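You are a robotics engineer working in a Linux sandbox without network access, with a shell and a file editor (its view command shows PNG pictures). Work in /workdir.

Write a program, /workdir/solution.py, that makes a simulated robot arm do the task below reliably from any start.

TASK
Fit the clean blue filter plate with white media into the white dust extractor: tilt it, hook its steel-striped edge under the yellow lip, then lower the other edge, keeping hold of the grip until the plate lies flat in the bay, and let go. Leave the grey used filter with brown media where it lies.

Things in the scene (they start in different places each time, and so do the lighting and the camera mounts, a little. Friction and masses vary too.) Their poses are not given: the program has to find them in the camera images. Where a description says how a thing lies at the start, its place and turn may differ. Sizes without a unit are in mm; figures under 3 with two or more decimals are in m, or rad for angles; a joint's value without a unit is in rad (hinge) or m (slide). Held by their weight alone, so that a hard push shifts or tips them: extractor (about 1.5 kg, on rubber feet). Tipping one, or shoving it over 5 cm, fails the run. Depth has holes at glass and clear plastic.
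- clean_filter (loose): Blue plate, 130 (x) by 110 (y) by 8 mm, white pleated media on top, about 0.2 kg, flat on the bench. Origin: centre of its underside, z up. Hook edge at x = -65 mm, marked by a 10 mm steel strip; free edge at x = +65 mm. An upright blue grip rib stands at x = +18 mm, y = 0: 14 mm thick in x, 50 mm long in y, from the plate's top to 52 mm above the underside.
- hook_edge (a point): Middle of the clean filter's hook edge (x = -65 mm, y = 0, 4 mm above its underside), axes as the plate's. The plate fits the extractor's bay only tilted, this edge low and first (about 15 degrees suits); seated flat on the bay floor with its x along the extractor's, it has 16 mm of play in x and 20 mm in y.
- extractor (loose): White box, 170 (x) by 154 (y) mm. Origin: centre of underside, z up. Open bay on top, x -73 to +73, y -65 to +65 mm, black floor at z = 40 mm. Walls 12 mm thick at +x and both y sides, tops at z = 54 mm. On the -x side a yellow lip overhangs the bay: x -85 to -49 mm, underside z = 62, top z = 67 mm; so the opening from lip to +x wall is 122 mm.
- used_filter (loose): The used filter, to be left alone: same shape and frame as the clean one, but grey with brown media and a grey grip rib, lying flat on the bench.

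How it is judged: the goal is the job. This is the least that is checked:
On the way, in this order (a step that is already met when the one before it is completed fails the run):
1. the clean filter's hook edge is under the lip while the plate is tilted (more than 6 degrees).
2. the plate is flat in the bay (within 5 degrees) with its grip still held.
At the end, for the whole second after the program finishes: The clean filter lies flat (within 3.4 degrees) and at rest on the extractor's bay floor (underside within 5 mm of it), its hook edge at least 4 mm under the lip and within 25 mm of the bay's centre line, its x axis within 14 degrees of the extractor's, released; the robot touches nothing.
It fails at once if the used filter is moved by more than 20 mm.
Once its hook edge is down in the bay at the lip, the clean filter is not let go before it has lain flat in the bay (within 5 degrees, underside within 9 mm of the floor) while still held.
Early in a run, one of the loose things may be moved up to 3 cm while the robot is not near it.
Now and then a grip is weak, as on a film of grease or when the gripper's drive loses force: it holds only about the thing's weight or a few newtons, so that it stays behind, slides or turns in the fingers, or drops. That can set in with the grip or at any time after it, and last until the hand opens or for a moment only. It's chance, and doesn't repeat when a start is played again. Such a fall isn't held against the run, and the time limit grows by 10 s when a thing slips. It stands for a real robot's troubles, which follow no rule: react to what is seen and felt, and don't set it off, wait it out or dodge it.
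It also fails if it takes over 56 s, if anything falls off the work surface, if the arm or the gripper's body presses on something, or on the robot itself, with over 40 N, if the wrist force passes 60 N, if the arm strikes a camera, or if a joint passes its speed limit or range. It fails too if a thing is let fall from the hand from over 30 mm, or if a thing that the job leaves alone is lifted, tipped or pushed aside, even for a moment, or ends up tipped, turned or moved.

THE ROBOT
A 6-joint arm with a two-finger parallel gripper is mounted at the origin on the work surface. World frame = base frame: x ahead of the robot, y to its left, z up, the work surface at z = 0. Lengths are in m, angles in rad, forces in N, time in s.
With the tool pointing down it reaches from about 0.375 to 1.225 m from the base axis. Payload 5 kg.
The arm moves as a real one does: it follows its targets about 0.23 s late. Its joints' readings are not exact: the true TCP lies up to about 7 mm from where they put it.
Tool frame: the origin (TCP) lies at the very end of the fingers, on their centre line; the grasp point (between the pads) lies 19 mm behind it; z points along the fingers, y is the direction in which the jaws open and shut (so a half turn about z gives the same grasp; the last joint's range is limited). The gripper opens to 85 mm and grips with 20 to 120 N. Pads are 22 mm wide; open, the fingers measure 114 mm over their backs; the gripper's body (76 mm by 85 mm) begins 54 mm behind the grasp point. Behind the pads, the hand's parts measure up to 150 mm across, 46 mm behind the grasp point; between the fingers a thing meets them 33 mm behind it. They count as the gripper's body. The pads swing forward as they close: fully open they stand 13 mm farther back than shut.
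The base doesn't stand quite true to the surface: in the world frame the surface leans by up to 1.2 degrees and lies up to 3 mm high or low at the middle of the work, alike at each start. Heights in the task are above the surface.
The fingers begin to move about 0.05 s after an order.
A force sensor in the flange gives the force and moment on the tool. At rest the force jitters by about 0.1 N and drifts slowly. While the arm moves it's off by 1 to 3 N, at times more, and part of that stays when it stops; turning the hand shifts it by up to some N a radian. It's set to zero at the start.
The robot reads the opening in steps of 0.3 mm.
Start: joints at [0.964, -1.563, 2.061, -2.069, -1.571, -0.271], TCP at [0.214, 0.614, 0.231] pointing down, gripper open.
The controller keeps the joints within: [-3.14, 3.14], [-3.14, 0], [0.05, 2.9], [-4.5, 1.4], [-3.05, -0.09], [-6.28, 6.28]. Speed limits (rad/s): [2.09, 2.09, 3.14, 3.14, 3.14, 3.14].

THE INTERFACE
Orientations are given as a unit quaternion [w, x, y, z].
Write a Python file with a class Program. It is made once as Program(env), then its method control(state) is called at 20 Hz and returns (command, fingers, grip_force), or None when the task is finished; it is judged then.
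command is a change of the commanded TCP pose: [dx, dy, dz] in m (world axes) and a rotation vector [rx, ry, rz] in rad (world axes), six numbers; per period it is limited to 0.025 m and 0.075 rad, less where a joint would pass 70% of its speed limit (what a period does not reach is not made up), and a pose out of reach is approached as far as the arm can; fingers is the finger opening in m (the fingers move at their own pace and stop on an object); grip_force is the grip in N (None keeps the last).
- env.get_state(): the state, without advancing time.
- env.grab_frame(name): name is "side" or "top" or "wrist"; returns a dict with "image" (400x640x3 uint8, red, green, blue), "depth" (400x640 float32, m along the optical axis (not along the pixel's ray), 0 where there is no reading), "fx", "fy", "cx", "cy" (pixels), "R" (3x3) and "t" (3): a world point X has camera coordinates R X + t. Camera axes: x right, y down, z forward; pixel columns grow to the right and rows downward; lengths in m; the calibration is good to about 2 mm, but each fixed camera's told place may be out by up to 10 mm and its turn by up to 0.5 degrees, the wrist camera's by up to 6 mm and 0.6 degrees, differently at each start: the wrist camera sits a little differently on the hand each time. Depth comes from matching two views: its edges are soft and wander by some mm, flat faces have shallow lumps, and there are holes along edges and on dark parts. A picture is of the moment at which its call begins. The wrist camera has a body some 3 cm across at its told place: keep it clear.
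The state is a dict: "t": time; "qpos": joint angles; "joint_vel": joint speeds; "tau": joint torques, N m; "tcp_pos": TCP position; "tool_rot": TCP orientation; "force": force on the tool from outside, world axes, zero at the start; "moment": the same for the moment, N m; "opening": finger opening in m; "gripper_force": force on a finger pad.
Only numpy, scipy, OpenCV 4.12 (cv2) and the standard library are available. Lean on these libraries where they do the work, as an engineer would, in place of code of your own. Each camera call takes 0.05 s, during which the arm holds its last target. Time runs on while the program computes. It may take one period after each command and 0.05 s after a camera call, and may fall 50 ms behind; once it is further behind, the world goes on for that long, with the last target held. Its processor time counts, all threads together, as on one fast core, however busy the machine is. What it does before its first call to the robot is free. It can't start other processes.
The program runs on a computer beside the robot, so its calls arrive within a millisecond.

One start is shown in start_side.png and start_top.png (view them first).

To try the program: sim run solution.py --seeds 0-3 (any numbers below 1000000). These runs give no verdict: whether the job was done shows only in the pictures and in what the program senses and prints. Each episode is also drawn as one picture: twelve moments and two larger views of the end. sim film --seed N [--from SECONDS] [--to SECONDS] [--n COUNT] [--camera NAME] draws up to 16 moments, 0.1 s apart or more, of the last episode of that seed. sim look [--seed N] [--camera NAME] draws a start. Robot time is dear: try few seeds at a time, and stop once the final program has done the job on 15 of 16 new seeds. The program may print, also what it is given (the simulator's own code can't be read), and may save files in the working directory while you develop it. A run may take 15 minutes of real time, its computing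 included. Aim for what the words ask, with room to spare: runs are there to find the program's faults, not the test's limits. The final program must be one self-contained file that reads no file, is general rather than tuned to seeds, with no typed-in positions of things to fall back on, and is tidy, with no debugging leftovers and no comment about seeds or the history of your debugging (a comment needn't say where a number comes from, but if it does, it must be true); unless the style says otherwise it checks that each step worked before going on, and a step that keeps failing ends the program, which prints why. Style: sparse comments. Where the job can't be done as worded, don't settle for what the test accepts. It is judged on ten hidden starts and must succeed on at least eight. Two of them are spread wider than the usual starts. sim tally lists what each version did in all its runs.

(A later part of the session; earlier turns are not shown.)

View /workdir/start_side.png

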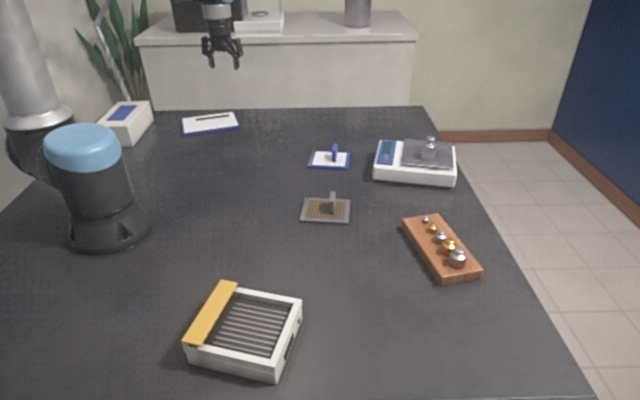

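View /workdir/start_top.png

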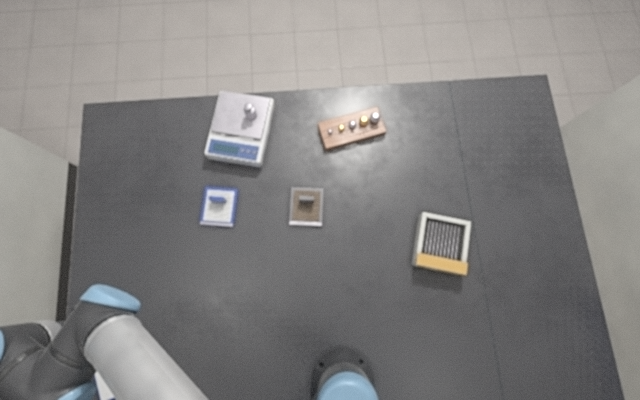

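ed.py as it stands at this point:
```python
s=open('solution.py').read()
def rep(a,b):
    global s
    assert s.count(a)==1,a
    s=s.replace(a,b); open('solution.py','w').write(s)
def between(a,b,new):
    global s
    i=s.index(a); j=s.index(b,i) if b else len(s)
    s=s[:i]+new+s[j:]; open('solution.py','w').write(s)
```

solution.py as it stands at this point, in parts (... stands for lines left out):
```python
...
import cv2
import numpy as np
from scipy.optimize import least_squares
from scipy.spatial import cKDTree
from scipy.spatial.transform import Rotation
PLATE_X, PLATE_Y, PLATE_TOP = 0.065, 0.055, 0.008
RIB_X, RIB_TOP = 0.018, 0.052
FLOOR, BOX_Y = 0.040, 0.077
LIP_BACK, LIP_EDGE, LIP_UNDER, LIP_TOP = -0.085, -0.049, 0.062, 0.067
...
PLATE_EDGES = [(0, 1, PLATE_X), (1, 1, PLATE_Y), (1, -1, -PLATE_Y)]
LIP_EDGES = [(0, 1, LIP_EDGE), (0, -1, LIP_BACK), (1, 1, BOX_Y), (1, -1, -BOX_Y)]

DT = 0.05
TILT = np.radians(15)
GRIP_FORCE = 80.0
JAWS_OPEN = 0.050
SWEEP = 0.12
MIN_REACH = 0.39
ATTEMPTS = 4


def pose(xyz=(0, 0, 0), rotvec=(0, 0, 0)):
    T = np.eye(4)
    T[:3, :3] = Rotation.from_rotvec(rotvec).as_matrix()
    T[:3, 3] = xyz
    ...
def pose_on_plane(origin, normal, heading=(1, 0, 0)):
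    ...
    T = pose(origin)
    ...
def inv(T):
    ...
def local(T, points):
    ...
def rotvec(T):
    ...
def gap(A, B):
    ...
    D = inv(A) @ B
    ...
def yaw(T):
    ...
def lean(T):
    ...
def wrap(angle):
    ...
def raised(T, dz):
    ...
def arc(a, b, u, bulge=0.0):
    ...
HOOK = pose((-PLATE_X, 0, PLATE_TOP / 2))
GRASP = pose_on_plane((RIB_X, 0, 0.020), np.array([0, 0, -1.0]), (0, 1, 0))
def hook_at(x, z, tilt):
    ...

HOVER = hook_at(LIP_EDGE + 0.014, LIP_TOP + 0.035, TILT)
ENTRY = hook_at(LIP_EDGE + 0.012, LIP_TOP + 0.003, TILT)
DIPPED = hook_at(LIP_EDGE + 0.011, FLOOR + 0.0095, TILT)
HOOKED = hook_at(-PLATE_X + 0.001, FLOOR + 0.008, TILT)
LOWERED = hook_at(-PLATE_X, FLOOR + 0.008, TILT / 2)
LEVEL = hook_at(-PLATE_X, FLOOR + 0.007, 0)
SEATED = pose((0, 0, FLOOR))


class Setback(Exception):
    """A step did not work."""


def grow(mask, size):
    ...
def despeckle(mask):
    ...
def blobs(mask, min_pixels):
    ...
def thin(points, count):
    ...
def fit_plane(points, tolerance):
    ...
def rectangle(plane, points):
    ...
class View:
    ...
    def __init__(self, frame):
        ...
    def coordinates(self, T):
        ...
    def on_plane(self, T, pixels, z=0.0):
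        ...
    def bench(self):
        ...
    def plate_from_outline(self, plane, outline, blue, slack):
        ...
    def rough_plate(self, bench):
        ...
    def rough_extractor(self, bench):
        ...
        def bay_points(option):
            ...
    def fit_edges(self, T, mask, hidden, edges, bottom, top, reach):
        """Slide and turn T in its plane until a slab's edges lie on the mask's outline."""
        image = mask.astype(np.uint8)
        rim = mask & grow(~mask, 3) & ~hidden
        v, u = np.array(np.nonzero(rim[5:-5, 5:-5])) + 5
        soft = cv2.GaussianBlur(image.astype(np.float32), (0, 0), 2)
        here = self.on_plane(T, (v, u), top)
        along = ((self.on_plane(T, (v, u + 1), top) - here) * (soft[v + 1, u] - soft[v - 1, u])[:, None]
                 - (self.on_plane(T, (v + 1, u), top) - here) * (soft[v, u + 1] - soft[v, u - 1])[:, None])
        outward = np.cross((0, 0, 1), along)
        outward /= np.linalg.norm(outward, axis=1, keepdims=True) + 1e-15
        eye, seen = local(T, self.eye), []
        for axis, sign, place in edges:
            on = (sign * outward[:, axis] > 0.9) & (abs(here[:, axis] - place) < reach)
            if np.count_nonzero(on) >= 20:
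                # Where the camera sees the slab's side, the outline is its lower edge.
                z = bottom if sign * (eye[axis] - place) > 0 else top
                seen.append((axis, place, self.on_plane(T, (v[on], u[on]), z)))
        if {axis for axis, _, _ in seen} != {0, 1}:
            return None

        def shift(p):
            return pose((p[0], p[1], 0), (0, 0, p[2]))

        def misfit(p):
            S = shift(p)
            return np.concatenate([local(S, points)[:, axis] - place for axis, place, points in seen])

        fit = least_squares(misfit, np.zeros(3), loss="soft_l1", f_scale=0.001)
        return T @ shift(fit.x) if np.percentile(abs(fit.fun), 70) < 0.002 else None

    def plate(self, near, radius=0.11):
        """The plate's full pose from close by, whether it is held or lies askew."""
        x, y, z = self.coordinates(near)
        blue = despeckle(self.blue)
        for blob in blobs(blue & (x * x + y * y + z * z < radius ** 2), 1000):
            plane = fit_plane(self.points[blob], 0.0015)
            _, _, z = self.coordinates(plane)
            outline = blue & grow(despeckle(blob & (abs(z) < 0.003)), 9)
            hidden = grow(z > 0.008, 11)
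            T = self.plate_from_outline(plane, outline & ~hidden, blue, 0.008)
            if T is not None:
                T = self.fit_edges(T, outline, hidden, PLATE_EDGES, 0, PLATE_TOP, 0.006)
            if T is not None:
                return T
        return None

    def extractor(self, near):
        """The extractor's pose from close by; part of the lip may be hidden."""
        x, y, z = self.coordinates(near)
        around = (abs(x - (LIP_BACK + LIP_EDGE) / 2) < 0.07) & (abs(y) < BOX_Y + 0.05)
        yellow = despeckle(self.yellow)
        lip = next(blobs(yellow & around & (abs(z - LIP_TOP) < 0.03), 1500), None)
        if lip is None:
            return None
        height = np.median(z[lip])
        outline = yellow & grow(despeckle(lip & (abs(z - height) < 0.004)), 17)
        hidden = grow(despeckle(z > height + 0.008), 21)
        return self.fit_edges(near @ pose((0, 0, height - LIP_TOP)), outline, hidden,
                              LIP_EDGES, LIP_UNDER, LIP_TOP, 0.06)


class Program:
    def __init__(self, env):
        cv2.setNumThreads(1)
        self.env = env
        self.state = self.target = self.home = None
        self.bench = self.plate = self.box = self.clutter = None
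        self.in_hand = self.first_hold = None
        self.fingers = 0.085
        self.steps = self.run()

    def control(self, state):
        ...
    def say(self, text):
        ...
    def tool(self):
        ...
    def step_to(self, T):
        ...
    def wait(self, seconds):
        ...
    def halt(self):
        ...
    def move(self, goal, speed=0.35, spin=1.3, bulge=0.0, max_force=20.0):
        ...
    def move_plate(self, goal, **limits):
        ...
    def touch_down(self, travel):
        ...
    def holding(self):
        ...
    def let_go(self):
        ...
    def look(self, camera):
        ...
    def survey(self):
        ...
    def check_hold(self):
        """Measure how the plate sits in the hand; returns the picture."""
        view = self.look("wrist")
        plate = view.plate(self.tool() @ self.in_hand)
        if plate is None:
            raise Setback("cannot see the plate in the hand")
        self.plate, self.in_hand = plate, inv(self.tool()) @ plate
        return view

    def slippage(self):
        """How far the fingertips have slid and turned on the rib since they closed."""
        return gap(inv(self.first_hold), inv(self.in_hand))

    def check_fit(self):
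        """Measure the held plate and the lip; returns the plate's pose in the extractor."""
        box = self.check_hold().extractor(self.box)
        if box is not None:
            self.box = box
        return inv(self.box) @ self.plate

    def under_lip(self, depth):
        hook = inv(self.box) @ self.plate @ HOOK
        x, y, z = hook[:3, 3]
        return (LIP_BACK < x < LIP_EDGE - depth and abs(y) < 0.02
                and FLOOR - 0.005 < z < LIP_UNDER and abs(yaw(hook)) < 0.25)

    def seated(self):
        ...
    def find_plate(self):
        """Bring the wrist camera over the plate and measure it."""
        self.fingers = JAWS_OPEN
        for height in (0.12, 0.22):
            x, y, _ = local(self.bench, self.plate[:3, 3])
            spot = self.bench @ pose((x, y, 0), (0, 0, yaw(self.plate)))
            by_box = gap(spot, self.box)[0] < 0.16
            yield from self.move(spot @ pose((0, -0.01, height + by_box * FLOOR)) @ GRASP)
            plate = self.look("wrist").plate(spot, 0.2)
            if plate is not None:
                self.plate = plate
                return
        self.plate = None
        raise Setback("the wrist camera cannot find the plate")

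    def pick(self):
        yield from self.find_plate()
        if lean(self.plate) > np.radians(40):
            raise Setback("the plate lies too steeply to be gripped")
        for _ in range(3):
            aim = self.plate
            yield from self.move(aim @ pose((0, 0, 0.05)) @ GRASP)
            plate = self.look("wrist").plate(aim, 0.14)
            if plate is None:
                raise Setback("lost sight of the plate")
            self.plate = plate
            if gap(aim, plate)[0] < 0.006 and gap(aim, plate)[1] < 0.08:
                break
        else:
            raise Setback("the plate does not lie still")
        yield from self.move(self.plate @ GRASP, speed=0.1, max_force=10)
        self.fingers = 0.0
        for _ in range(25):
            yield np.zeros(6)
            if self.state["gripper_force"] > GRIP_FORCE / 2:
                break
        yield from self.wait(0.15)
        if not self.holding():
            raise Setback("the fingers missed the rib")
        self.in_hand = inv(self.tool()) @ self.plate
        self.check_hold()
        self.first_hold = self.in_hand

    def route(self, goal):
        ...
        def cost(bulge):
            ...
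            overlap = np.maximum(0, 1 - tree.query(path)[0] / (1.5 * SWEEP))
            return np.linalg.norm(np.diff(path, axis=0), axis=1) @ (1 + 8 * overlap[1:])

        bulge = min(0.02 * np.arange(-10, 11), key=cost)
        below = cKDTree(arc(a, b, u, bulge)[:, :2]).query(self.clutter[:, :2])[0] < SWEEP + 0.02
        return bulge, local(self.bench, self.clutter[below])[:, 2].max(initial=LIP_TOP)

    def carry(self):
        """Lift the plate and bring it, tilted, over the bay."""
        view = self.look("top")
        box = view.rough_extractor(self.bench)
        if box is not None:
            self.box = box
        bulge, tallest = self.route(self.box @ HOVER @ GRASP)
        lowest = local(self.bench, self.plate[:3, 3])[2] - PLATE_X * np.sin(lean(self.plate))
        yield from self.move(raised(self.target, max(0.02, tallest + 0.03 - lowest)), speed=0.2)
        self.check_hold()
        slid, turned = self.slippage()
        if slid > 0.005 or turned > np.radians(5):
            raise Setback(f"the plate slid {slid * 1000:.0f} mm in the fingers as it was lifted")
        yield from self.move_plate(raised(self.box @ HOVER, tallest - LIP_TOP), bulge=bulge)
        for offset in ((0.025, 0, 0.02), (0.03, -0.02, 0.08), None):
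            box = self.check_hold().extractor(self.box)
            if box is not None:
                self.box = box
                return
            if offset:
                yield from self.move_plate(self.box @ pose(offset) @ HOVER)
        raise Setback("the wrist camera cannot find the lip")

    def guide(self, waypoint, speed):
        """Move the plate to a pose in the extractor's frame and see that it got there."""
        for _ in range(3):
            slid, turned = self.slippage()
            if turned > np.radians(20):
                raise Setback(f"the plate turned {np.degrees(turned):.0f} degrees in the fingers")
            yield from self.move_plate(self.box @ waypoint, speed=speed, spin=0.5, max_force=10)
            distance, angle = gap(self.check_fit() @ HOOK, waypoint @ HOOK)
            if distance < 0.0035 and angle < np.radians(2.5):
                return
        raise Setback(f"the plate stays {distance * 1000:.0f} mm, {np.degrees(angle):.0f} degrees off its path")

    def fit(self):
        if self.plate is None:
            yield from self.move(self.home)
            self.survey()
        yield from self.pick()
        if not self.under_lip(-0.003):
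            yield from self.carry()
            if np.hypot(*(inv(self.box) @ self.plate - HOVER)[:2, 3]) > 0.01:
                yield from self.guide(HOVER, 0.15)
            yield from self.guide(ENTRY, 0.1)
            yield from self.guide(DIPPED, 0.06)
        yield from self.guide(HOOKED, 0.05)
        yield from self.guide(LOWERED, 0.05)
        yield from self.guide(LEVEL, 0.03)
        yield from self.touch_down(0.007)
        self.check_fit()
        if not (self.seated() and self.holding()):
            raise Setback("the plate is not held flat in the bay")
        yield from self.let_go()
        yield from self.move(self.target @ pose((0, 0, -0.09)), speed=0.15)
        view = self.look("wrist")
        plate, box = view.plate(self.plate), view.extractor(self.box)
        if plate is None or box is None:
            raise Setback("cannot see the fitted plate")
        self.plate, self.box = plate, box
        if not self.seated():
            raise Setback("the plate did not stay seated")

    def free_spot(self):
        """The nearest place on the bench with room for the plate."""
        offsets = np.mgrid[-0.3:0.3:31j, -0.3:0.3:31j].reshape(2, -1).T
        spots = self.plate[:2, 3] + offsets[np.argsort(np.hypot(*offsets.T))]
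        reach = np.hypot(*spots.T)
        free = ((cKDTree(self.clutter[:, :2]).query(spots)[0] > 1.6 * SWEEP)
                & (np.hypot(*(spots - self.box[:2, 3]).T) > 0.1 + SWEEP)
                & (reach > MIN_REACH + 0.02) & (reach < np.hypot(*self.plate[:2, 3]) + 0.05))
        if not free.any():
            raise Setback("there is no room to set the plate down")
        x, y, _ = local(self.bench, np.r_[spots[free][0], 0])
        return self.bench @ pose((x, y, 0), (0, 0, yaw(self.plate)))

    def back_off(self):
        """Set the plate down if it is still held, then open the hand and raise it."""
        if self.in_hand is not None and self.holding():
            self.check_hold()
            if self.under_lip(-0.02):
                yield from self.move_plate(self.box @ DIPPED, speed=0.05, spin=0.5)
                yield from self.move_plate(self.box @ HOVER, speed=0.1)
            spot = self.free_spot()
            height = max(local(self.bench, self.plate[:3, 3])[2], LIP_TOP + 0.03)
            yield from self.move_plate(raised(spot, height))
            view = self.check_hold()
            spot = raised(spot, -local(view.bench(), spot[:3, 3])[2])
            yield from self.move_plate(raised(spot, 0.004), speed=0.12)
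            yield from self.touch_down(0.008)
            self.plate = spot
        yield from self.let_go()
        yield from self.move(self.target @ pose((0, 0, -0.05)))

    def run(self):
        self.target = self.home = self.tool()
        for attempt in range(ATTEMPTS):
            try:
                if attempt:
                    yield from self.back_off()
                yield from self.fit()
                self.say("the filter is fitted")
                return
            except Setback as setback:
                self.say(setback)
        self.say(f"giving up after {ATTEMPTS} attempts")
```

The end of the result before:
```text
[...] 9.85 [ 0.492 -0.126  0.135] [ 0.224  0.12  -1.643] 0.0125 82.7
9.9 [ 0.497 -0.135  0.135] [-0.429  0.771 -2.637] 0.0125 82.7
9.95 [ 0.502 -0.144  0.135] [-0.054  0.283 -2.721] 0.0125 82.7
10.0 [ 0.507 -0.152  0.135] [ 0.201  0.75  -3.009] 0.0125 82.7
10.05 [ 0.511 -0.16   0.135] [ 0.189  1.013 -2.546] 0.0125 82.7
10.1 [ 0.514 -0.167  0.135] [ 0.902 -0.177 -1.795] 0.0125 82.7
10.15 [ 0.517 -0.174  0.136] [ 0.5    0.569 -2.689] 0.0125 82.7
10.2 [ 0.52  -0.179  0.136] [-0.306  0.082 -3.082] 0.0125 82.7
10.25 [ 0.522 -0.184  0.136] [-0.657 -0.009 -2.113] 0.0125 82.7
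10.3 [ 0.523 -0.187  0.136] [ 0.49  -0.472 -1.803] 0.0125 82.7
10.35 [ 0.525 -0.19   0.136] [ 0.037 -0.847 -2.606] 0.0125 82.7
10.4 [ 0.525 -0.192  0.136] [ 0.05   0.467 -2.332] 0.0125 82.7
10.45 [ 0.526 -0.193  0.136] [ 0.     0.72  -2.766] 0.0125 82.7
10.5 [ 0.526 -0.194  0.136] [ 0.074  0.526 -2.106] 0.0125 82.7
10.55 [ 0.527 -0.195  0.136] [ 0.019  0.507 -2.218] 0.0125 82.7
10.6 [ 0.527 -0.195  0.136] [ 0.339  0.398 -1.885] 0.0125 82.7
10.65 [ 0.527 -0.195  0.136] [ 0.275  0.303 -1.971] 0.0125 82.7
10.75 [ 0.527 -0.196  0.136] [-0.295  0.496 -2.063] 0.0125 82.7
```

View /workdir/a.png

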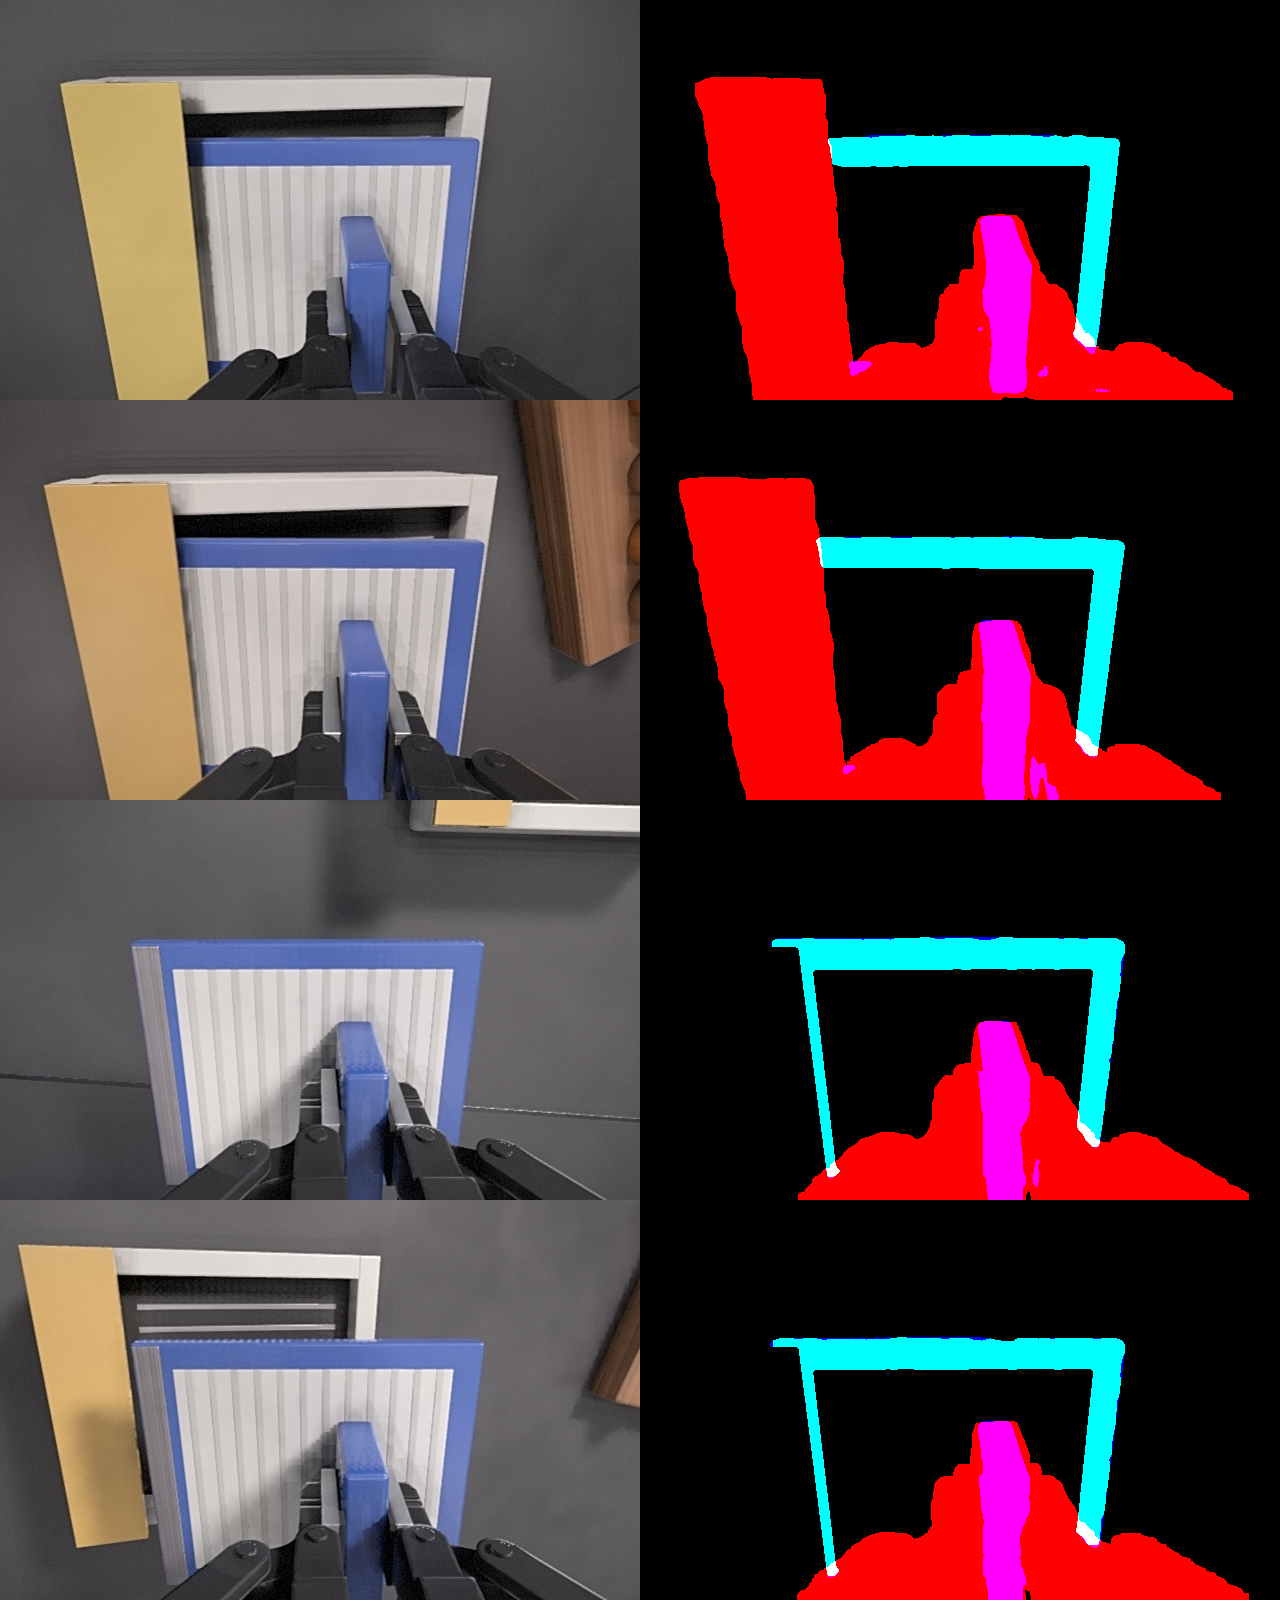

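```bash
cd /workdir; python3 - <<'E'
from ed import *
between("    def plate(self, near, radius","    def extractor(self",'''    def plate(self, near, search=False):
        """The plate's full pose from close by, whether it is held or lies askew.

        A search needs the whole plate in view; otherwise `near` must be good to 3 cm.
        """
        x, y, z = self.coordinates(near)
        blue = despeckle(self.blue)
        for blob in blobs(blue & (x * x + y * y + z * z < (0.22 if search else 0.12) ** 2), 600):
            plane = fit_plane(self.points[blob], 0.0015)
            _, _, z = self.coordinates(plane)
            outline = blue & grow(despeckle(blob & (abs(z) < 0.003)), 9)
            hidden = grow(z > 0.008, 11)
            if search:
                T = self.plate_from_outline(plane, outline & ~hidden, blue, 0.012)
            else:
                x, y, _ = local(plane, near[:3, 3])
                T = pose_on_plane((plane @ (x, y, -PLATE_TOP, 1))[:3], plane[:3, 2], near[:3, 0])
            if T is not None:
                T = self.fit_edges(T, outline, hidden, PLATE_EDGES, 0, PLATE_TOP, 0.03)
            if T is not None:
                return T
        return None

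''')
rep('''        if {axis for axis, _, _ in seen}''','''        if {axis for axis, _, _ in seen}''')
rep("plate(spot, 0.2)","plate(spot, search=True)")
rep("plate(aim, 0.14)","plate(aim)")
rep("for height in (0.12, 0.22)","for height in (0.14, 0.25)")
rep("SEATED = pose((0, 0, FLOOR))\n","")
rep("self.bench = self.plate = self.box = self.clutter = None","self.bench = self.plate = self.box = self.clutter = self.pickup_place = None")
rep("        self.fingers = 0.085\n","        self.entered = False\n        self.fingers = JAWS_OPEN\n")
rep('''        self.fingers = JAWS_OPEN
        for height''','''        for height''')
rep('''        yield from self.move(self.plate @ GRASP, speed=0.1, max_force=10)
''','''        if self.pickup_place is None:
            self.pickup_place = self.plate
        yield from self.move(self.plate @ GRASP, speed=0.1, max_force=10)
''')
rep('''            raise Setback("the fingers missed the rib")
''','''            raise Setback("the fingers missed the rib")
        if self.state["gripper_force"] < GRIP_FORCE / 2 and not self.entered:
            raise Setback("the grip is weak")
''')
rep('''        self.in_hand = inv(self.tool()) @ self.plate
        self.check_hold()
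''','''        self.first_hold = self.in_hand = inv(self.tool()) @ self.plate
        self.check_hold()
''')
between('''        view = self.look("wrist")
        plate = view.plate(self.tool() @ self.in_hand)''',"    def slippage",'''        for search in (False, False, True):
            view = self.look("wrist")
            plate = view.plate(self.tool() @ self.in_hand, search)
            if plate is not None:
                self.plate, self.in_hand = plate, inv(self.tool()) @ plate
                return view
        raise Setback("cannot see the plate in the hand")

''')
rep('''        if slid > 0.005 or turned > np.radians(5):''','''        if (slid > 0.008 or turned > np.radians(8)) and self.may_regrip():''')
rep('''    def carry(self):''','''    def may_regrip(self):
        """The plate can go straight back down, and has not yet been in the bay."""
        return not self.entered and np.hypot(*(self.plate - self.pickup_place)[:2, 3]) < 0.06

    def carry(self):''')
between("    def guide(self","        self.check_fit()\n        if not (self.seated",'''    def guide(self, waypoint, speed):
        """Move the plate to a pose in the extractor's frame and see that it got there."""
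        def reachable():
            # A hook edge that has sunk to the floor stays there: lifting it with a
            # weak grip would only draw the fingers off the rib.
            now, wanted = (inv(self.box) @ self.plate @ HOOK)[2, 3], (waypoint @ HOOK)[2, 3]
            sunk = now < FLOOR + 0.006 and wanted < LIP_UNDER
            return raised(waypoint, FLOOR + 0.0045 - wanted) if sunk else waypoint

        for _ in range(3):
            yield from self.move_plate(self.box @ reachable(), speed=speed, spin=0.5, max_force=10)
            distance, angle = gap(self.check_fit() @ HOOK, reachable() @ HOOK)
            if distance < 0.0035 and angle < np.radians(2.5):
                return
        raise Setback(f"the plate stays {distance * 1000:.0f} mm, {np.degrees(angle):.0f} degrees off its path")

    def insert(self):
        """Hook the tilted plate under the lip and lower it flat."""
        if not self.under_lip(-0.02):
            distance, angle = gap(inv(self.box) @ self.plate, HOVER)
            if distance > 0.012 or angle > np.radians(5):
                yield from self.guide(HOVER, 0.15)
            yield from self.guide(ENTRY, 0.1)
        self.entered = True
        if not self.under_lip(0):
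            yield from self.guide(DIPPED, 0.06)
        yield from self.guide(HOOKED, 0.05)
        yield from self.guide(LOWERED, 0.05)
        yield from self.guide(LEVEL, 0.03)
        yield from self.touch_down(0.007)
''')
rep('''in the bay")
        yield from self.let_go()''','''in the bay")

    def release(self):
        yield from self.let_go()''')
between("    def free_spot",None,'''    def back_off(self):
        """Make ready for another attempt. A plate that has been in the bay is kept in the hand."""
        if self.in_hand is not None and self.holding():
            self.plate = self.tool() @ self.in_hand
            if not self.may_regrip():
                self.check_fit()
                return
            yield from self.move_plate(raised(self.pickup_place, 0.004), speed=0.15, max_force=10)
            yield from self.touch_down(0.007)
            self.plate = self.pickup_place
        yield from self.let_go()
        yield from self.move(self.target @ pose((0, 0, -0.05)))

    def run(self):
        self.target = self.home = self.tool()
        for attempt in range(ATTEMPTS):
            try:
                if attempt:
                    yield from self.back_off()
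                if self.plate is None:
                    yield from self.move(self.home)
                    self.survey()
                if self.in_hand is None:
                    yield from self.pick()
                    self.check_fit()
                if not self.under_lip(-0.02):
                    yield from self.carry()
                yield from self.insert()
                yield from self.release()
                self.say("the filter is fitted")
                return
            except Setback as setback:
                self.say(setback)
        self.say(f"giving up after {ATTEMPTS} attempts")
''')
rep("ATTEMPTS = 4","ATTEMPTS = 5")
rep('''                    yield from self.pick()
                    self.check_fit()
''','''                    yield from self.pick()
''')
rep('''@ self.plate
        self.check_hold()
        self.first_hold''','''@ self.plate
        self.check_fit()
        self.first_hold''')
E
cat > t2.py <<'E'
import pickle,glob,sys
from solution import *
np.set_printoptions(precision=1,suppress=True,linewidth=200)
def s(T): return None if T is None else np.r_[T[:3,3]*1e3,Rotation.from_matrix(T[:3,:3]).as_euler('xyz',degrees=True)]
for k in sorted(glob.glob('d/r*.pkl')):
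    for c,st,f,P,B,H in pickle.load(open(k,'rb'))[1]:
        if c!='wrist' or H is None: continue
        T=pose(st['tcp_pos'],Rotation.from_quat(np.roll(st['tool_rot'],-1)).as_rotvec())
        v=View(f);o=[v.plate(T@H@D) for D in (np.eye(4),pose((0.004,.015,.02),(.4,0,0.05)))]
        print(k,round(st['t'],1),*[None if p is None else s(inv(p)@T@inv(GRASP)) for p in o])
E
python3 t2.py
```

```text
d/r14981.pkl 6.3 [-0.2 -0.   0.3  0.   0.1  0.1] [-0.2 -0.   0.3  0.   0.1  0.1]
d/r14981.pkl 7.7 [ 0.3  0.2  0.4 -0.1  0.2  0. ] [ 0.3  0.2  0.4 -0.1  0.2  0. ]
d/r14981.pkl 10.7 [ 0.6  0.2  0.4 -0.1  0.2  0.2] [ 0.6  0.2  0.4 -0.   0.2  0.2]
d/r14981.pkl 11.8 [ 0.4  0.1  0.4 -0.1  0.2  0.2] [ 0.3  0.1  0.4 -0.1  0.1  0.2]
d/r14981.pkl 12.8 [ 0.2  0.1  0.4 -0.   0.2  0.2] [ 0.3  0.1  0.4 -0.   0.2  0.2]
d/r14981.pkl 14.1 [ 0.7  0.   0.4 -0.1  0.2  0.2] [ 0.7  0.   0.4 -0.1  0.2  0.2]
d/r14981.pkl 14.2 [ 0.8 -0.   0.3 -0.   0.2  0.2] [ 0.8 -0.   0.4 -0.1  0.2  0.2]
d/r14981.pkl 14.2 [ 0.8 -0.   0.4 -0.1  0.2  0.2] [ 0.8 -0.   0.3 -0.   0.2  0.2]
d/r14981.pkl 14.2 [ 0.8  0.   0.3 -0.   0.1  0.2] [ 0.7  0.   0.3 -0.   0.1  0.2]
d/r44505.pkl 5.3 [ 4.   0.2  0.2 -0.  -0.  -0.3] [ 4.   0.2  0.2 -0.  -0.  -0.3]
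d/r44505.pkl 6.6 [ 4.6  0.3  0.1 -0.1 -0.1 -0.3] [ 4.6  0.3  0.1 -0.1 -0.1 -0.3]
d/r44505.pkl 9.6 [ 4.7  0.4  0.1 -0.1 -0.1 -0.2] [ 4.7  0.4  0.1 -0.1 -0.1 -0.2]
d/r44505.pkl 10.5 [ 4.8  0.4  0.1 -0.  -0.1 -0.1] [ 4.8  0.4  0.1 -0.1 -0.1 -0.1]
d/r44505.pkl 11.5 [ 4.7  0.3  0.1 -0.1 -0.1 -0. ] [ 4.8  0.3  0.1 -0.  -0.1 -0. ]
d/r44505.pkl 12.8 [ 5.4  0.3  0.1 -0.  -0.1  0.1] [ 5.4  0.3  0.1 -0.  -0.1  0.1]
d/r44505.pkl 12.8 [ 5.4  0.3  0.2 -0.2 -0.   0.1] [ 5.4  0.3  0.2 -0.2 -0.   0. ]
d/r44505.pkl 12.9 [ 5.4  0.3  0.1 -0.1 -0.1 -0. ] [ 5.4  0.3  0.1 -0.1 -0.1 -0. ]
d/r44505.pkl 12.9 [ 5.4  0.3  0.1  0.  -0.1  0. ] [ 5.4  0.3  0.1  0.  -0.1  0. ]
d/r69866.pkl 5.6 [ 0.   0.1 -0.1  0.1 -0.1 -0.1] [ 0.   0.1 -0.1  0.1 -0.1 -0.1]
d/r69866.pkl 7.0 [ 0.5  0.3 -0.2  0.  -0.1 -0.2] [ 0.5  0.3 -0.1 -0.  -0.1 -0.2]
d/r69866.pkl 9.9 [ 0.6  0.3 -0.2  0.  -0.2 -0.1] [ 0.6  0.3 -0.1 -0.1 -0.2 -0.1]
d/r69866.pkl 10.0 [ 0.8  0.3 -0.2  0.  -0.1 -0. ] [ 0.8  0.3 -0.2  0.  -0.2 -0. ]
d/r69866.pkl 10.1 [ 0.7  0.3 -0.2 -0.  -0.2 -0. ] [ 0.7  0.3 -0.2  0.  -0.2 -0. ]
d/r69866.pkl 10.1 [ 0.7  0.3 -0.2  0.  -0.2  0.1] [ 0.7  0.3 -0.2  0.1 -0.2  0.1]
d/r69866.pkl 11.7 [ 0.6  0.3 -0.2  0.1 -0.2 -0.2] [ 0.6  0.3 -0.2  0.  -0.2 -0.2]
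d/r99466.pkl 6.0 [-1.6  0.3 -0.   0.1 -0.2 -0.2] [-1.6  0.3 -0.   0.1 -0.2 -0.2]
d/r99466.pkl 7.3 [-1.1  0.4 -0.1  0.  -0.3 -0.1] [-1.2  0.4 -0.  -0.  -0.4 -0.2]
d/r99466.pkl 10.7 [-0.8  0.6  5.8  1.  -0.5 -0.2] [-0.8  0.6  5.9  1.  -0.5 -0.2]
d/r99466.pkl 11.6 [-0.8  0.8  5.8  0.9 -0.5 -0.3] [-0.8  0.8  5.9  0.9 -0.5 -0.3]
d/r99466.pkl 12.6 [-0.9  0.5  5.8  0.9 -0.5  0. ] [-0.9  0.5  5.9  0.9 -0.5  0. ]
d/r99466.pkl 13.9 [-0.5  0.5  5.8  1.  -0.5 -0.2] [-0.5  0.6  5.9  0.9 -0.5 -0.2]
d/r99466.pkl 13.9 [-0.4  0.5  5.8  0.9 -0.5 -0.1] [-0.4  0.5  5.8  0.9 -0.5 -0.1]
d/r99466.pkl 14.0 [-0.4  0.6  5.8  1.  -0.5 -0.1] [-0.4  0.6  5.8  1.  -0.5 -0.1]
d/r99466.pkl 14.1 [-0.4  0.6  5.9  0.8 -0.4 -0.2] [-0.4  0.6  5.9  0.8 -0.4 -0.2]
```

```bash
cd /workdir; python3 - <<'E'
from ed import *
rep("        if lip is None:\n","        if lip is None or np.ptp(y[lip]) < BOX_Y:\n")
E
cat solution.py dbgtail.py > dbg.py; sim run dbg.py --seeds 0-3
```

```text
seed 0: ran (20.3 s)
  peaks (forces smoothed over 0.04 s; joint_speed as a share of its limit): {'wrist_N': 7.61, 'joint_speed': 0.32}
  printed:
      0.7 s: survey [566.1 389.6   9.3   1.1   0.6 -27.1] [ 488.8 -179.1   -2.5    1.1    0.4  -19.6]
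      6.0 s: hook [-200.   567.     1.6   -0.3    1.    -7.4] box UNSEEN slip [1.9 0.3] F [0.7 0.2 4.3] g 79
      6.0 s: route [-200.   67.]
      7.3 s: carry grip [-1.1  0.3 -0.   0.1 -0.3 -0.2] F [ 1.2 -0.1 -2.3] g 78
     10.7 s: carry grip [-1.   0.2 -0.1 -0.  -0.3 -0.1] F [ 0.5  0.3 -2.1] g 78
     11.7 s: hook [-37.2  -0.2  70.1  -0.1 -15.    0.1] box [ 0.2  0.   0.1 -0. ] slip [0.6 0.1] F [ 0.2 -0.  -2.2] g 78
     12.7 s: hook [-38.5   0.7  49.5   0.1 -15.   -0.1] box [ 0.3 -0.2  0.1 -0. ] slip [0.5 0.2] F [ 0.5  0.3 -2.1] g 78
     14.0 s: hook [-64.2   0.5  48.    0.  -15.1  -0.3] box [ 0.1 -0.  -0.2  0.3] slip [0.6 0.3] F [ 0.3  0.4 -2.1] g 78
     14.9 s: hook [-65.   -0.1  48.3   0.   -7.5   0.3] box [-0.1 -0.1 -0.2 -0.1] slip [0.5 0.2] F [-0.2 -0.2 -1.9] g 78
     16.0 s: hook [-64.9  -0.   46.8   0.1  -0.1   0.3] box [-0.2 -0.4 -0.1 -0.2] slip [0.5 0.2] F [-0.3  0.6 -1.7] g 78
     17.2 s: hook [-64.9  -0.4  44.    0.1   0.3   0.4] box [ 0.   0.1 -0.  -0. ] slip [0.6 0.5] F [-1.4  0.8  3.8] g 79
     17.2 s: seated True [ 0.1  0.1 39.7  0.1  0.3  0.4]
     18.9 s: seated True [ 0.8  0.5 39.6  0.1  0.6  0.2]
     18.9 s: the filter is fitted
    log 99466
seed 1: ran (18.95 s)
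  peaks (forces smoothed over 0.04 s; joint_speed as a share of its limit): {'wrist_N': 14.5, 'joint_speed': 0.41}
  printed:
      0.7 s: survey [432.2 428.4   4.1   1.5  -0.2  14.6] [456.5 -95.7  -9.4   1.4  -0.3  18. ]
      5.3 s: hook [ 60.  499.4   5.9  -0.4   0.4  -3.7] box UNSEEN slip [3.7 0.3] F [1.3 2.7 4.6] g 79
      5.4 s: route [-160.   67.]
      6.7 s: carry grip [ 4.6  0.2  0.1 -0.  -0.1 -0.3] F [ 2.2  2.8 -2.5] g 78
      9.6 s: carry grip [ 4.7  0.2 -0.   0.  -0.1 -0.2] F [ 1.   2.9 -1.1] g 78
     10.6 s: hook [-37.6   0.3  69.9   0.  -15.   -0.1] box [ 0.4 -0.1  0.2  0. ] slip [0.8 0.2] F [ 1.2  2.8 -1.1] g 78
     11.6 s: hook [-38.3   0.6  49.4   0.1 -15.   -0.2] box [ 0.2 -0.   0.1  0.1] slip [0.7 0.3] F [ 1.4  2.4 -0.9] g 78
     12.8 s: hook [-64.7   0.7  47.7   0.1 -15.   -0. ] box [ 0.  -0.5  0.  -0.1] slip [1.4 0.3] F [ 1.2  3.  -1. ] g 78
     13.8 s: hook [-63.9  -0.3  47.6   0.   -7.5   0.5] box [-0.7  0.   0.4 -0.2] slip [0.9 0.1] F [ 1.4  2.8 -1.6] g 78
     14.8 s: hook [-64.1   0.1  46.4  -0.1  -0.1   0.1] box [-0.4 -0.   0.5 -0.1] slip [0.4 0.2] F [ 1.7  3.  -1.7] g 78
     15.9 s: hook [-63.9  -0.5  44.3  -0.3   0.1   0.1] box [-0.   0.1 -0.  -0. ] slip [0.3 0.3] F [2.2 2.  0.9] g 78
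     15.9 s: seated True [ 1.1 -0.4 40.2 -0.3  0.1  0.1]
     17.6 s: seated True [ 1.3 -0.1 40.1 -0.1  0.   0. ]
     17.6 s: the filter is fitted
    log 44505
seed 2: ran (20.9 s)
  peaks (forces smoothed over 0.04 s; joint_speed as a share of its limit): {'wrist_N': 12.89, 'joint_speed': 0.51}
  printed:
      0.7 s: survey [ 392.6  234.5   10.9   -0.6    1.  -132.9] [ 629.2 -187.6    3.2    1.2    0.1  -16.6]
      6.3 s: hook [-329.5  399.7   -6.1   -0.5   -0.4 -117.8] box UNSEEN slip [0.2 0.1] F [-4.  -0.6  5.5] g 78
      6.4 s: route [-140.   67.]
      7.7 s: carry grip [ 0.3  0.2  0.4 -0.1  0.2 -0. ] F [-2.8 -0.4 -2.5] g 78
     10.7 s: carry grip [ 0.6  0.2  0.4 -0.1  0.2  0.2] F [ 0.1  0.2 -1.4] g 78
     11.3 s: hook [-34.7   0.  102.1  -0.  -15.   -0.1] box [-0.2  0.  -0.   0. ] slip [0.8 0.2] F [-0.  -0.4 -0.9] g 78
     12.3 s: hook [-37.    1.   70.2   0.  -14.9   0. ] box [-0.2 -0.9 -0.  -0.1] slip [0.7 0.3] F [ 0.4 -0.4 -1.1] g 78
     13.3 s: hook [-38.1   0.2  49.7  -0.1 -15.    0. ] box [ 0.  -0.2  0.   0. ] slip [0.6 0.2] F [-0.4 -0.3 -1.3] g 78
     14.7 s: hook [-64.2   0.6  47.8  -0.  -14.9  -0.1] box [-0.1 -0.4  0.1  0.1] slip [0.8 0.2] F [ 0.5 -0.1 -1.1] g 78
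     15.6 s: hook [-64.5   0.   47.9   0.1  -7.7   0.3] box [-0.6 -0.2 -0.2 -0.2] slip [0.8 0.2] F [-0.2  0.3 -0.7] g 78
     16.6 s: hook [-63.9  -0.2  46.9  -0.   -0.1   0.1] box [-0.4 -0.1 -0.1 -0.1] slip [0.1 0.2] F [-0.1 -0.  -1.4] g 78
     17.9 s: hook [-63.5  -0.5  44.1   0.2   0.    0.2] box [ 0.  0. -0.  0.] slip [0.2 0.2] F [ 1.  -0.8  1.7] g 78
     17.9 s: seated True [ 1.4 -0.3 40.1  0.2  0.   0.2]
     19.6 s: seated True [ 2.   0.3 40.3  0.1  0.1  0. ]
     19.6 s: the filter is fitted
    log 14981
seed 3: ran (20.3 s)
  peaks (forces smoothed over 0.04 s; joint_speed as a share of its limit): {'wrist_N': 8.1, 'joint_speed': 0.44}
  printed:
      0.7 s: survey [427.8 343.5  15.9   0.5   0.6 -52.8] [ 411.2 -203.5    8.7    0.8   -0.1    4.2]
      5.7 s: hook [ 17.1 615.8  -5.5  -0.2   1.  -57.6] box UNSEEN slip [0.4 0.1] F [ 0.1 -0.3  3.7] g 78
      5.7 s: route [-120.   67.]
      7.0 s: carry grip [ 0.7  0.4 -0.2  0.1 -0.1  0. ] F [ 0.3 -1.1 -2.8] g 78
     10.1 s: carry grip [ 0.7  0.5 -0.2  0.1 -0.2 -0. ] F [-0.6  0.6 -2.6] g 78
     10.8 s: hook [-34.8  -0.  102.2   0.1 -15.   -0.1] box [-0.2 -0.1 -0.1  0.1] slip [0.6 0.1] F [-0.5 -0.1 -2.4] g 78
     11.8 s: hook [-37.3   0.5  69.8   0.1 -15.   -0.1] box [ 0.1 -0.2  0.3 -0. ] slip [0.8 0.1] F [-0.9  0.1 -2.6] g 78
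     12.8 s: hook [-38.2   0.4  49.3   0.1 -15.    0. ] box [ 0.1 -0.   0.2  0. ] slip [0.6 0.1] F [-0.8 -0.  -2.4] g 78
     14.1 s: hook [-64.7   0.7  47.6   0.1 -15.   -0.2] box [ 0.2 -0.3  0.   0.1] slip [1.3 0.2] F [-0.5  0.5 -2.4] g 78
     15.0 s: hook [-64.2  -0.   48.2  -0.1  -7.5   0.1] box [-0.2  0.1 -0.1  0. ] slip [0.4 0.1] F [-1.   0.1 -2.6] g 78
     16.1 s: hook [-64.9  -0.3  47.   -0.    0.    0.1] box [-0.3  0.1  0.  -0. ] slip [0.6 0.2] F [-0.5 -0.  -2.8] g 78
     17.2 s: hook [-64.8  -0.4  44.2   0.1   0.2   0.1] box [-0. -0. -0.  0.] slip [0.6 0.3] F [-0.4  0.9  1.9] g 79
     17.2 s: seated True [ 0.2 -0.3 40.   0.1  0.2  0.1]
     18.9 s: seated True [ 1.   0.3 39.9  0.5  0.3  0.1]
     18.9 s: the filter is fitted
    log 69866
seed 0 drawn, picture: /workdir/pics/film_22_0.png
seed 1 drawn, picture: /workdir/pics/film_22_1.png
seed 2 drawn, picture: /workdir/pics/film_22_2.png
seed 3 drawn, picture: /workdir/pics/film_22_3.png
4 run
```

View /workdir/pics/film_22_2.png

```bash
cd /workdir; sim run dbg.py --seeds 4-11 > o.txt; grep -v "hook \[" o.txt
```

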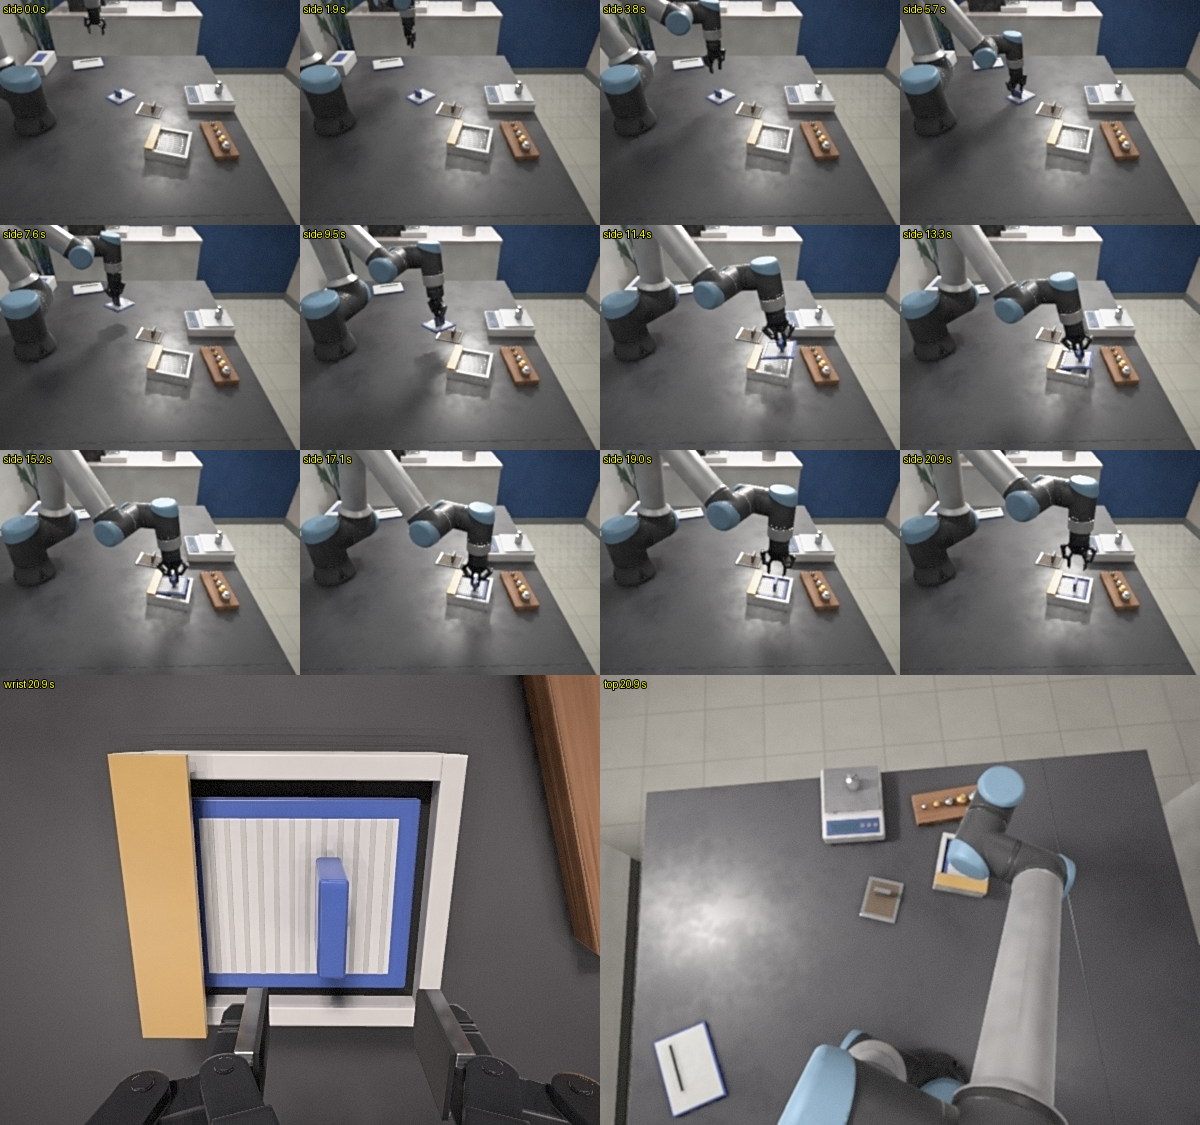

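```text
seed 4: ran (19.4 s)
  peaks (forces smoothed over 0.04 s; joint_speed as a share of its limit): {'wrist_N': 10.95, 'joint_speed': 0.27}
  printed:
      0.7 s: survey [522.4 262.8  -5.7   1.2   0.3 -13.3] [633.4 -91.2 -13.2   1.2   0.3 -17.1]
      6.2 s: route [40. 67.]
      7.5 s: carry grip [ 0.9  0.7  0.1  0.  -0.1 -0.4] F [ 0.3  0.1 -2.5] g 78
      9.9 s: carry grip [ 1.1  1.   0.1  0.  -0.1 -0.5] F [-0.3  0.2 -2.5] g 78
     16.4 s: seated True [ 1.5  0.1 40.  -0.   0.2  0.4]
     18.1 s: seated True [ 2.1 -0.2 39.9  0.   0.2  0.1]
     18.1 s: the filter is fitted
    log 41894
seed 5: ran (20.85 s)
  peaks (forces smoothed over 0.04 s; joint_speed as a share of its limit): {'wrist_N': 8.58, 'joint_speed': 0.33}
  printed:
      0.7 s: survey [550.8 -15.7  -5.2   0.9  -0.7  37.4] [ 542.1 -243.8   -9.7    1.1    0.2   -9.3]
      7.5 s: route [-100.   67.]
      8.8 s: carry grip [-0.6  0.5  0.2 -0.   0.   0.2] F [-1.2 -2.3 -2.2] g 78
     10.6 s: carry grip [-0.5  0.6  0.2 -0.   0.1  0.4] F [-1.8 -0.2 -2.8] g 78
     17.8 s: seated True [ 1.7 -0.2 40.3  0.2 -0.1  0.1]
     19.5 s: seated True [ 2.3  0.  40.4  0.2  0.1 -0. ]
     19.5 s: the filter is fitted
    log 34584
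seed 6: ran (22.6 s)
  peaks (forces smoothed over 0.04 s; joint_speed as a share of its limit): {'wrist_N': 9.92, 'joint_speed': 0.35}
  printed:
      0.7 s: survey [521.1  93.4   1.3  -0.9  -0.  167.3] [ 658.5 -155.2   -2.     0.9   -0.1   -4. ]
      7.7 s: route [-60.  67.]
      8.9 s: carry grip [-0.9 -0.2  0.2  0.1 -0.1 -0.2] F [-3.2 -7.3 -2.3] g 78
     13.1 s: carry grip [-0.1 -0.   0.1  0.1 -0.2 -0.1] F [-0.6  0.7 -2.3] g 78
     19.6 s: seated True [-0.3  0.3 39.9  0.2  0.3  0.4]
     21.2 s: seated True [ 0.4  0.3 39.7  0.4  0.5  0.3]
     21.2 s: the filter is fitted
    log 12365
seed 7: ran (19.8 s)
  peaks (forces smoothed over 0.04 s; joint_speed as a share of its limit): {'wrist_N': 7.84, 'joint_speed': 0.29}
  printed:
      0.7 s: survey [595.8 237.5   1.9   1.1  -0.2 -14.4] [ 508.6 -164.3   -6.3    1.1   -0.4   -8.1]
      6.7 s: route [20.  71.2]
      7.9 s: carry grip [ 2.4  0.1  0.   0.   0.  -0.6] F [-0.3  0.3 -1.9] g 78
     10.3 s: carry grip [ 2.4  0.3  0.1 -0.   0.1 -0.4] F [-0.6  0.7 -1.1] g 78
     16.8 s: seated True [ 0.2 -0.1 40.  -0.   0.2 -0. ]
     18.4 s: seated True [ 0.9  0.4 39.7 -0.2  0.5 -0.1]
     18.4 s: the filter is fitted
    log 33360
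seed 8: ran (20.65 s)
  peaks (forces smoothed over 0.04 s; joint_speed as a share of its limit): {'wrist_N': 8.56, 'joint_speed': 0.35}
  printed:
      0.7 s: survey [610.8  79.2   7.    0.8  -0.6  31.3] [ 467.3 -226.     1.6    1.    -0.2   10.9]
      7.2 s: route [-40.   73.3]
      8.6 s: carry grip [ 3.3  0.7  0.3 -0.   0.2  0.1] F [ 4.3 -0.8 -1.3] g 78
     10.6 s: carry grip [ 3.2  0.6  0.4 -0.1  0.2  0.1] F [ 2.7 -0.3 -1.7] g 78
     17.6 s: seated True [ 0.2 -0.4 40.8  0.3 -0.2  0. ]
     19.3 s: seated True [ 0.9 -0.5 40.8  0.4 -0.4  0.1]
     19.3 s: the filter is fitted
    log 65365
seed 9: ran (20.95 s)
  peaks (forces smoothed over 0.04 s; joint_speed as a share of its limit): {'wrist_N': 7.08, 'joint_speed': 0.45}
  printed:
      0.7 s: survey [674.3  18.   -0.3   0.9   0.5 -35.9] [ 632.2 -231.3   -4.9    1.    -0.4   11.2]
      7.8 s: route [-60.  67.]
      9.0 s: carry grip [-1.7  1.1  0.1 -0.1  0.1 -0.1] F [-0.2 -0.8 -3.2] g 78
     10.8 s: carry grip [-1.4  0.8  0.1 -0.   0.1 -0.2] F [-0.4  1.4 -1.8] g 78
     17.9 s: seated True [ 1.2 -0.  40.3  0.3 -0.1  0.3]
     19.6 s: seated True [ 1.6  0.5 40.1  0.7 -0.1  0.5]
     19.6 s: the filter is fitted
    log 1233
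seed 10: ran (26.05 s)
  peaks (forces smoothed over 0.04 s; joint_speed as a share of its limit): {'wrist_N': 8.89, 'joint_speed': 0.46}
  printed:
      0.7 s: survey [ 460.5  388.2    7.4   -0.3    1.5 -101.1] [ 545.9 -150.9   -6.8    1.4    0.5  -16.2]
      5.8 s: route [-200.   67.]
      7.3 s: the plate slipped out of the fingers
     12.1 s: route [-200.   67.]
     13.4 s: carry grip [ 5.   0.4  0.1  0.  -0.2 -0.2] F [ 2.3  1.8 -2.5] g 78
     16.6 s: carry grip [ 5.   0.5  0.1  0.1 -0.2 -0.1] F [ 0.2 -0.2 -2.4] g 78
     23.0 s: seated True [ 0.5 -0.1 40.1 -0.   0.1  0.2]
     24.7 s: seated True [ 1.6  0.5 40.1 -0.1  0.3  0.3]
     24.7 s: the filter is fitted
    log 23861
seed 11: ran (20.8 s)
  peaks (forces smoothed over 0.04 s; joint_speed as a share of its limit): {'wrist_N': 8.32, 'joint_speed': 0.3}
  printed:
      0.7 s: survey [555.4  23.2  -1.    0.6   0.8 -42.3] [ 453.5 -301.9   -6.5    0.9    0.5  -19.7]
      7.4 s: route [-60.   67.9]
      8.7 s: carry grip [-1.   0.8  0.1  0.1  0.3 -0.2] F [-0.9  0.2 -1.9] g 78
     10.8 s: carry grip [-0.9  0.7  0.1  0.1  0.4 -0.1] F [-0.8  0.3 -1.6] g 78
     17.8 s: seated True [ 0.6  0.2 41.8  0.   0.   0.1]
     19.4 s: seated True [ 1.4 -0.1 41.   0.4 -0.6 -0. ]
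     19.4 s: the filter is fitted
    log 69046
seed 4 drawn, picture: /workdir/pics/film_30_4.png
seed 5 drawn, picture: /workdir/pics/film_30_5.png
seed 6 drawn, picture: /workdir/pics/film_30_6.png
seed 7 drawn, picture: /workdir/pics/film_30_7.png
seed 8 drawn, picture: /workdir/pics/film_30_8.png
seed 9 drawn, picture: /workdir/pics/film_30_9.png
seed 10 drawn, picture: /workdir/pics/film_30_10.png
seed 11 drawn, picture: /workdir/pics/film_30_11.png
8 run
```

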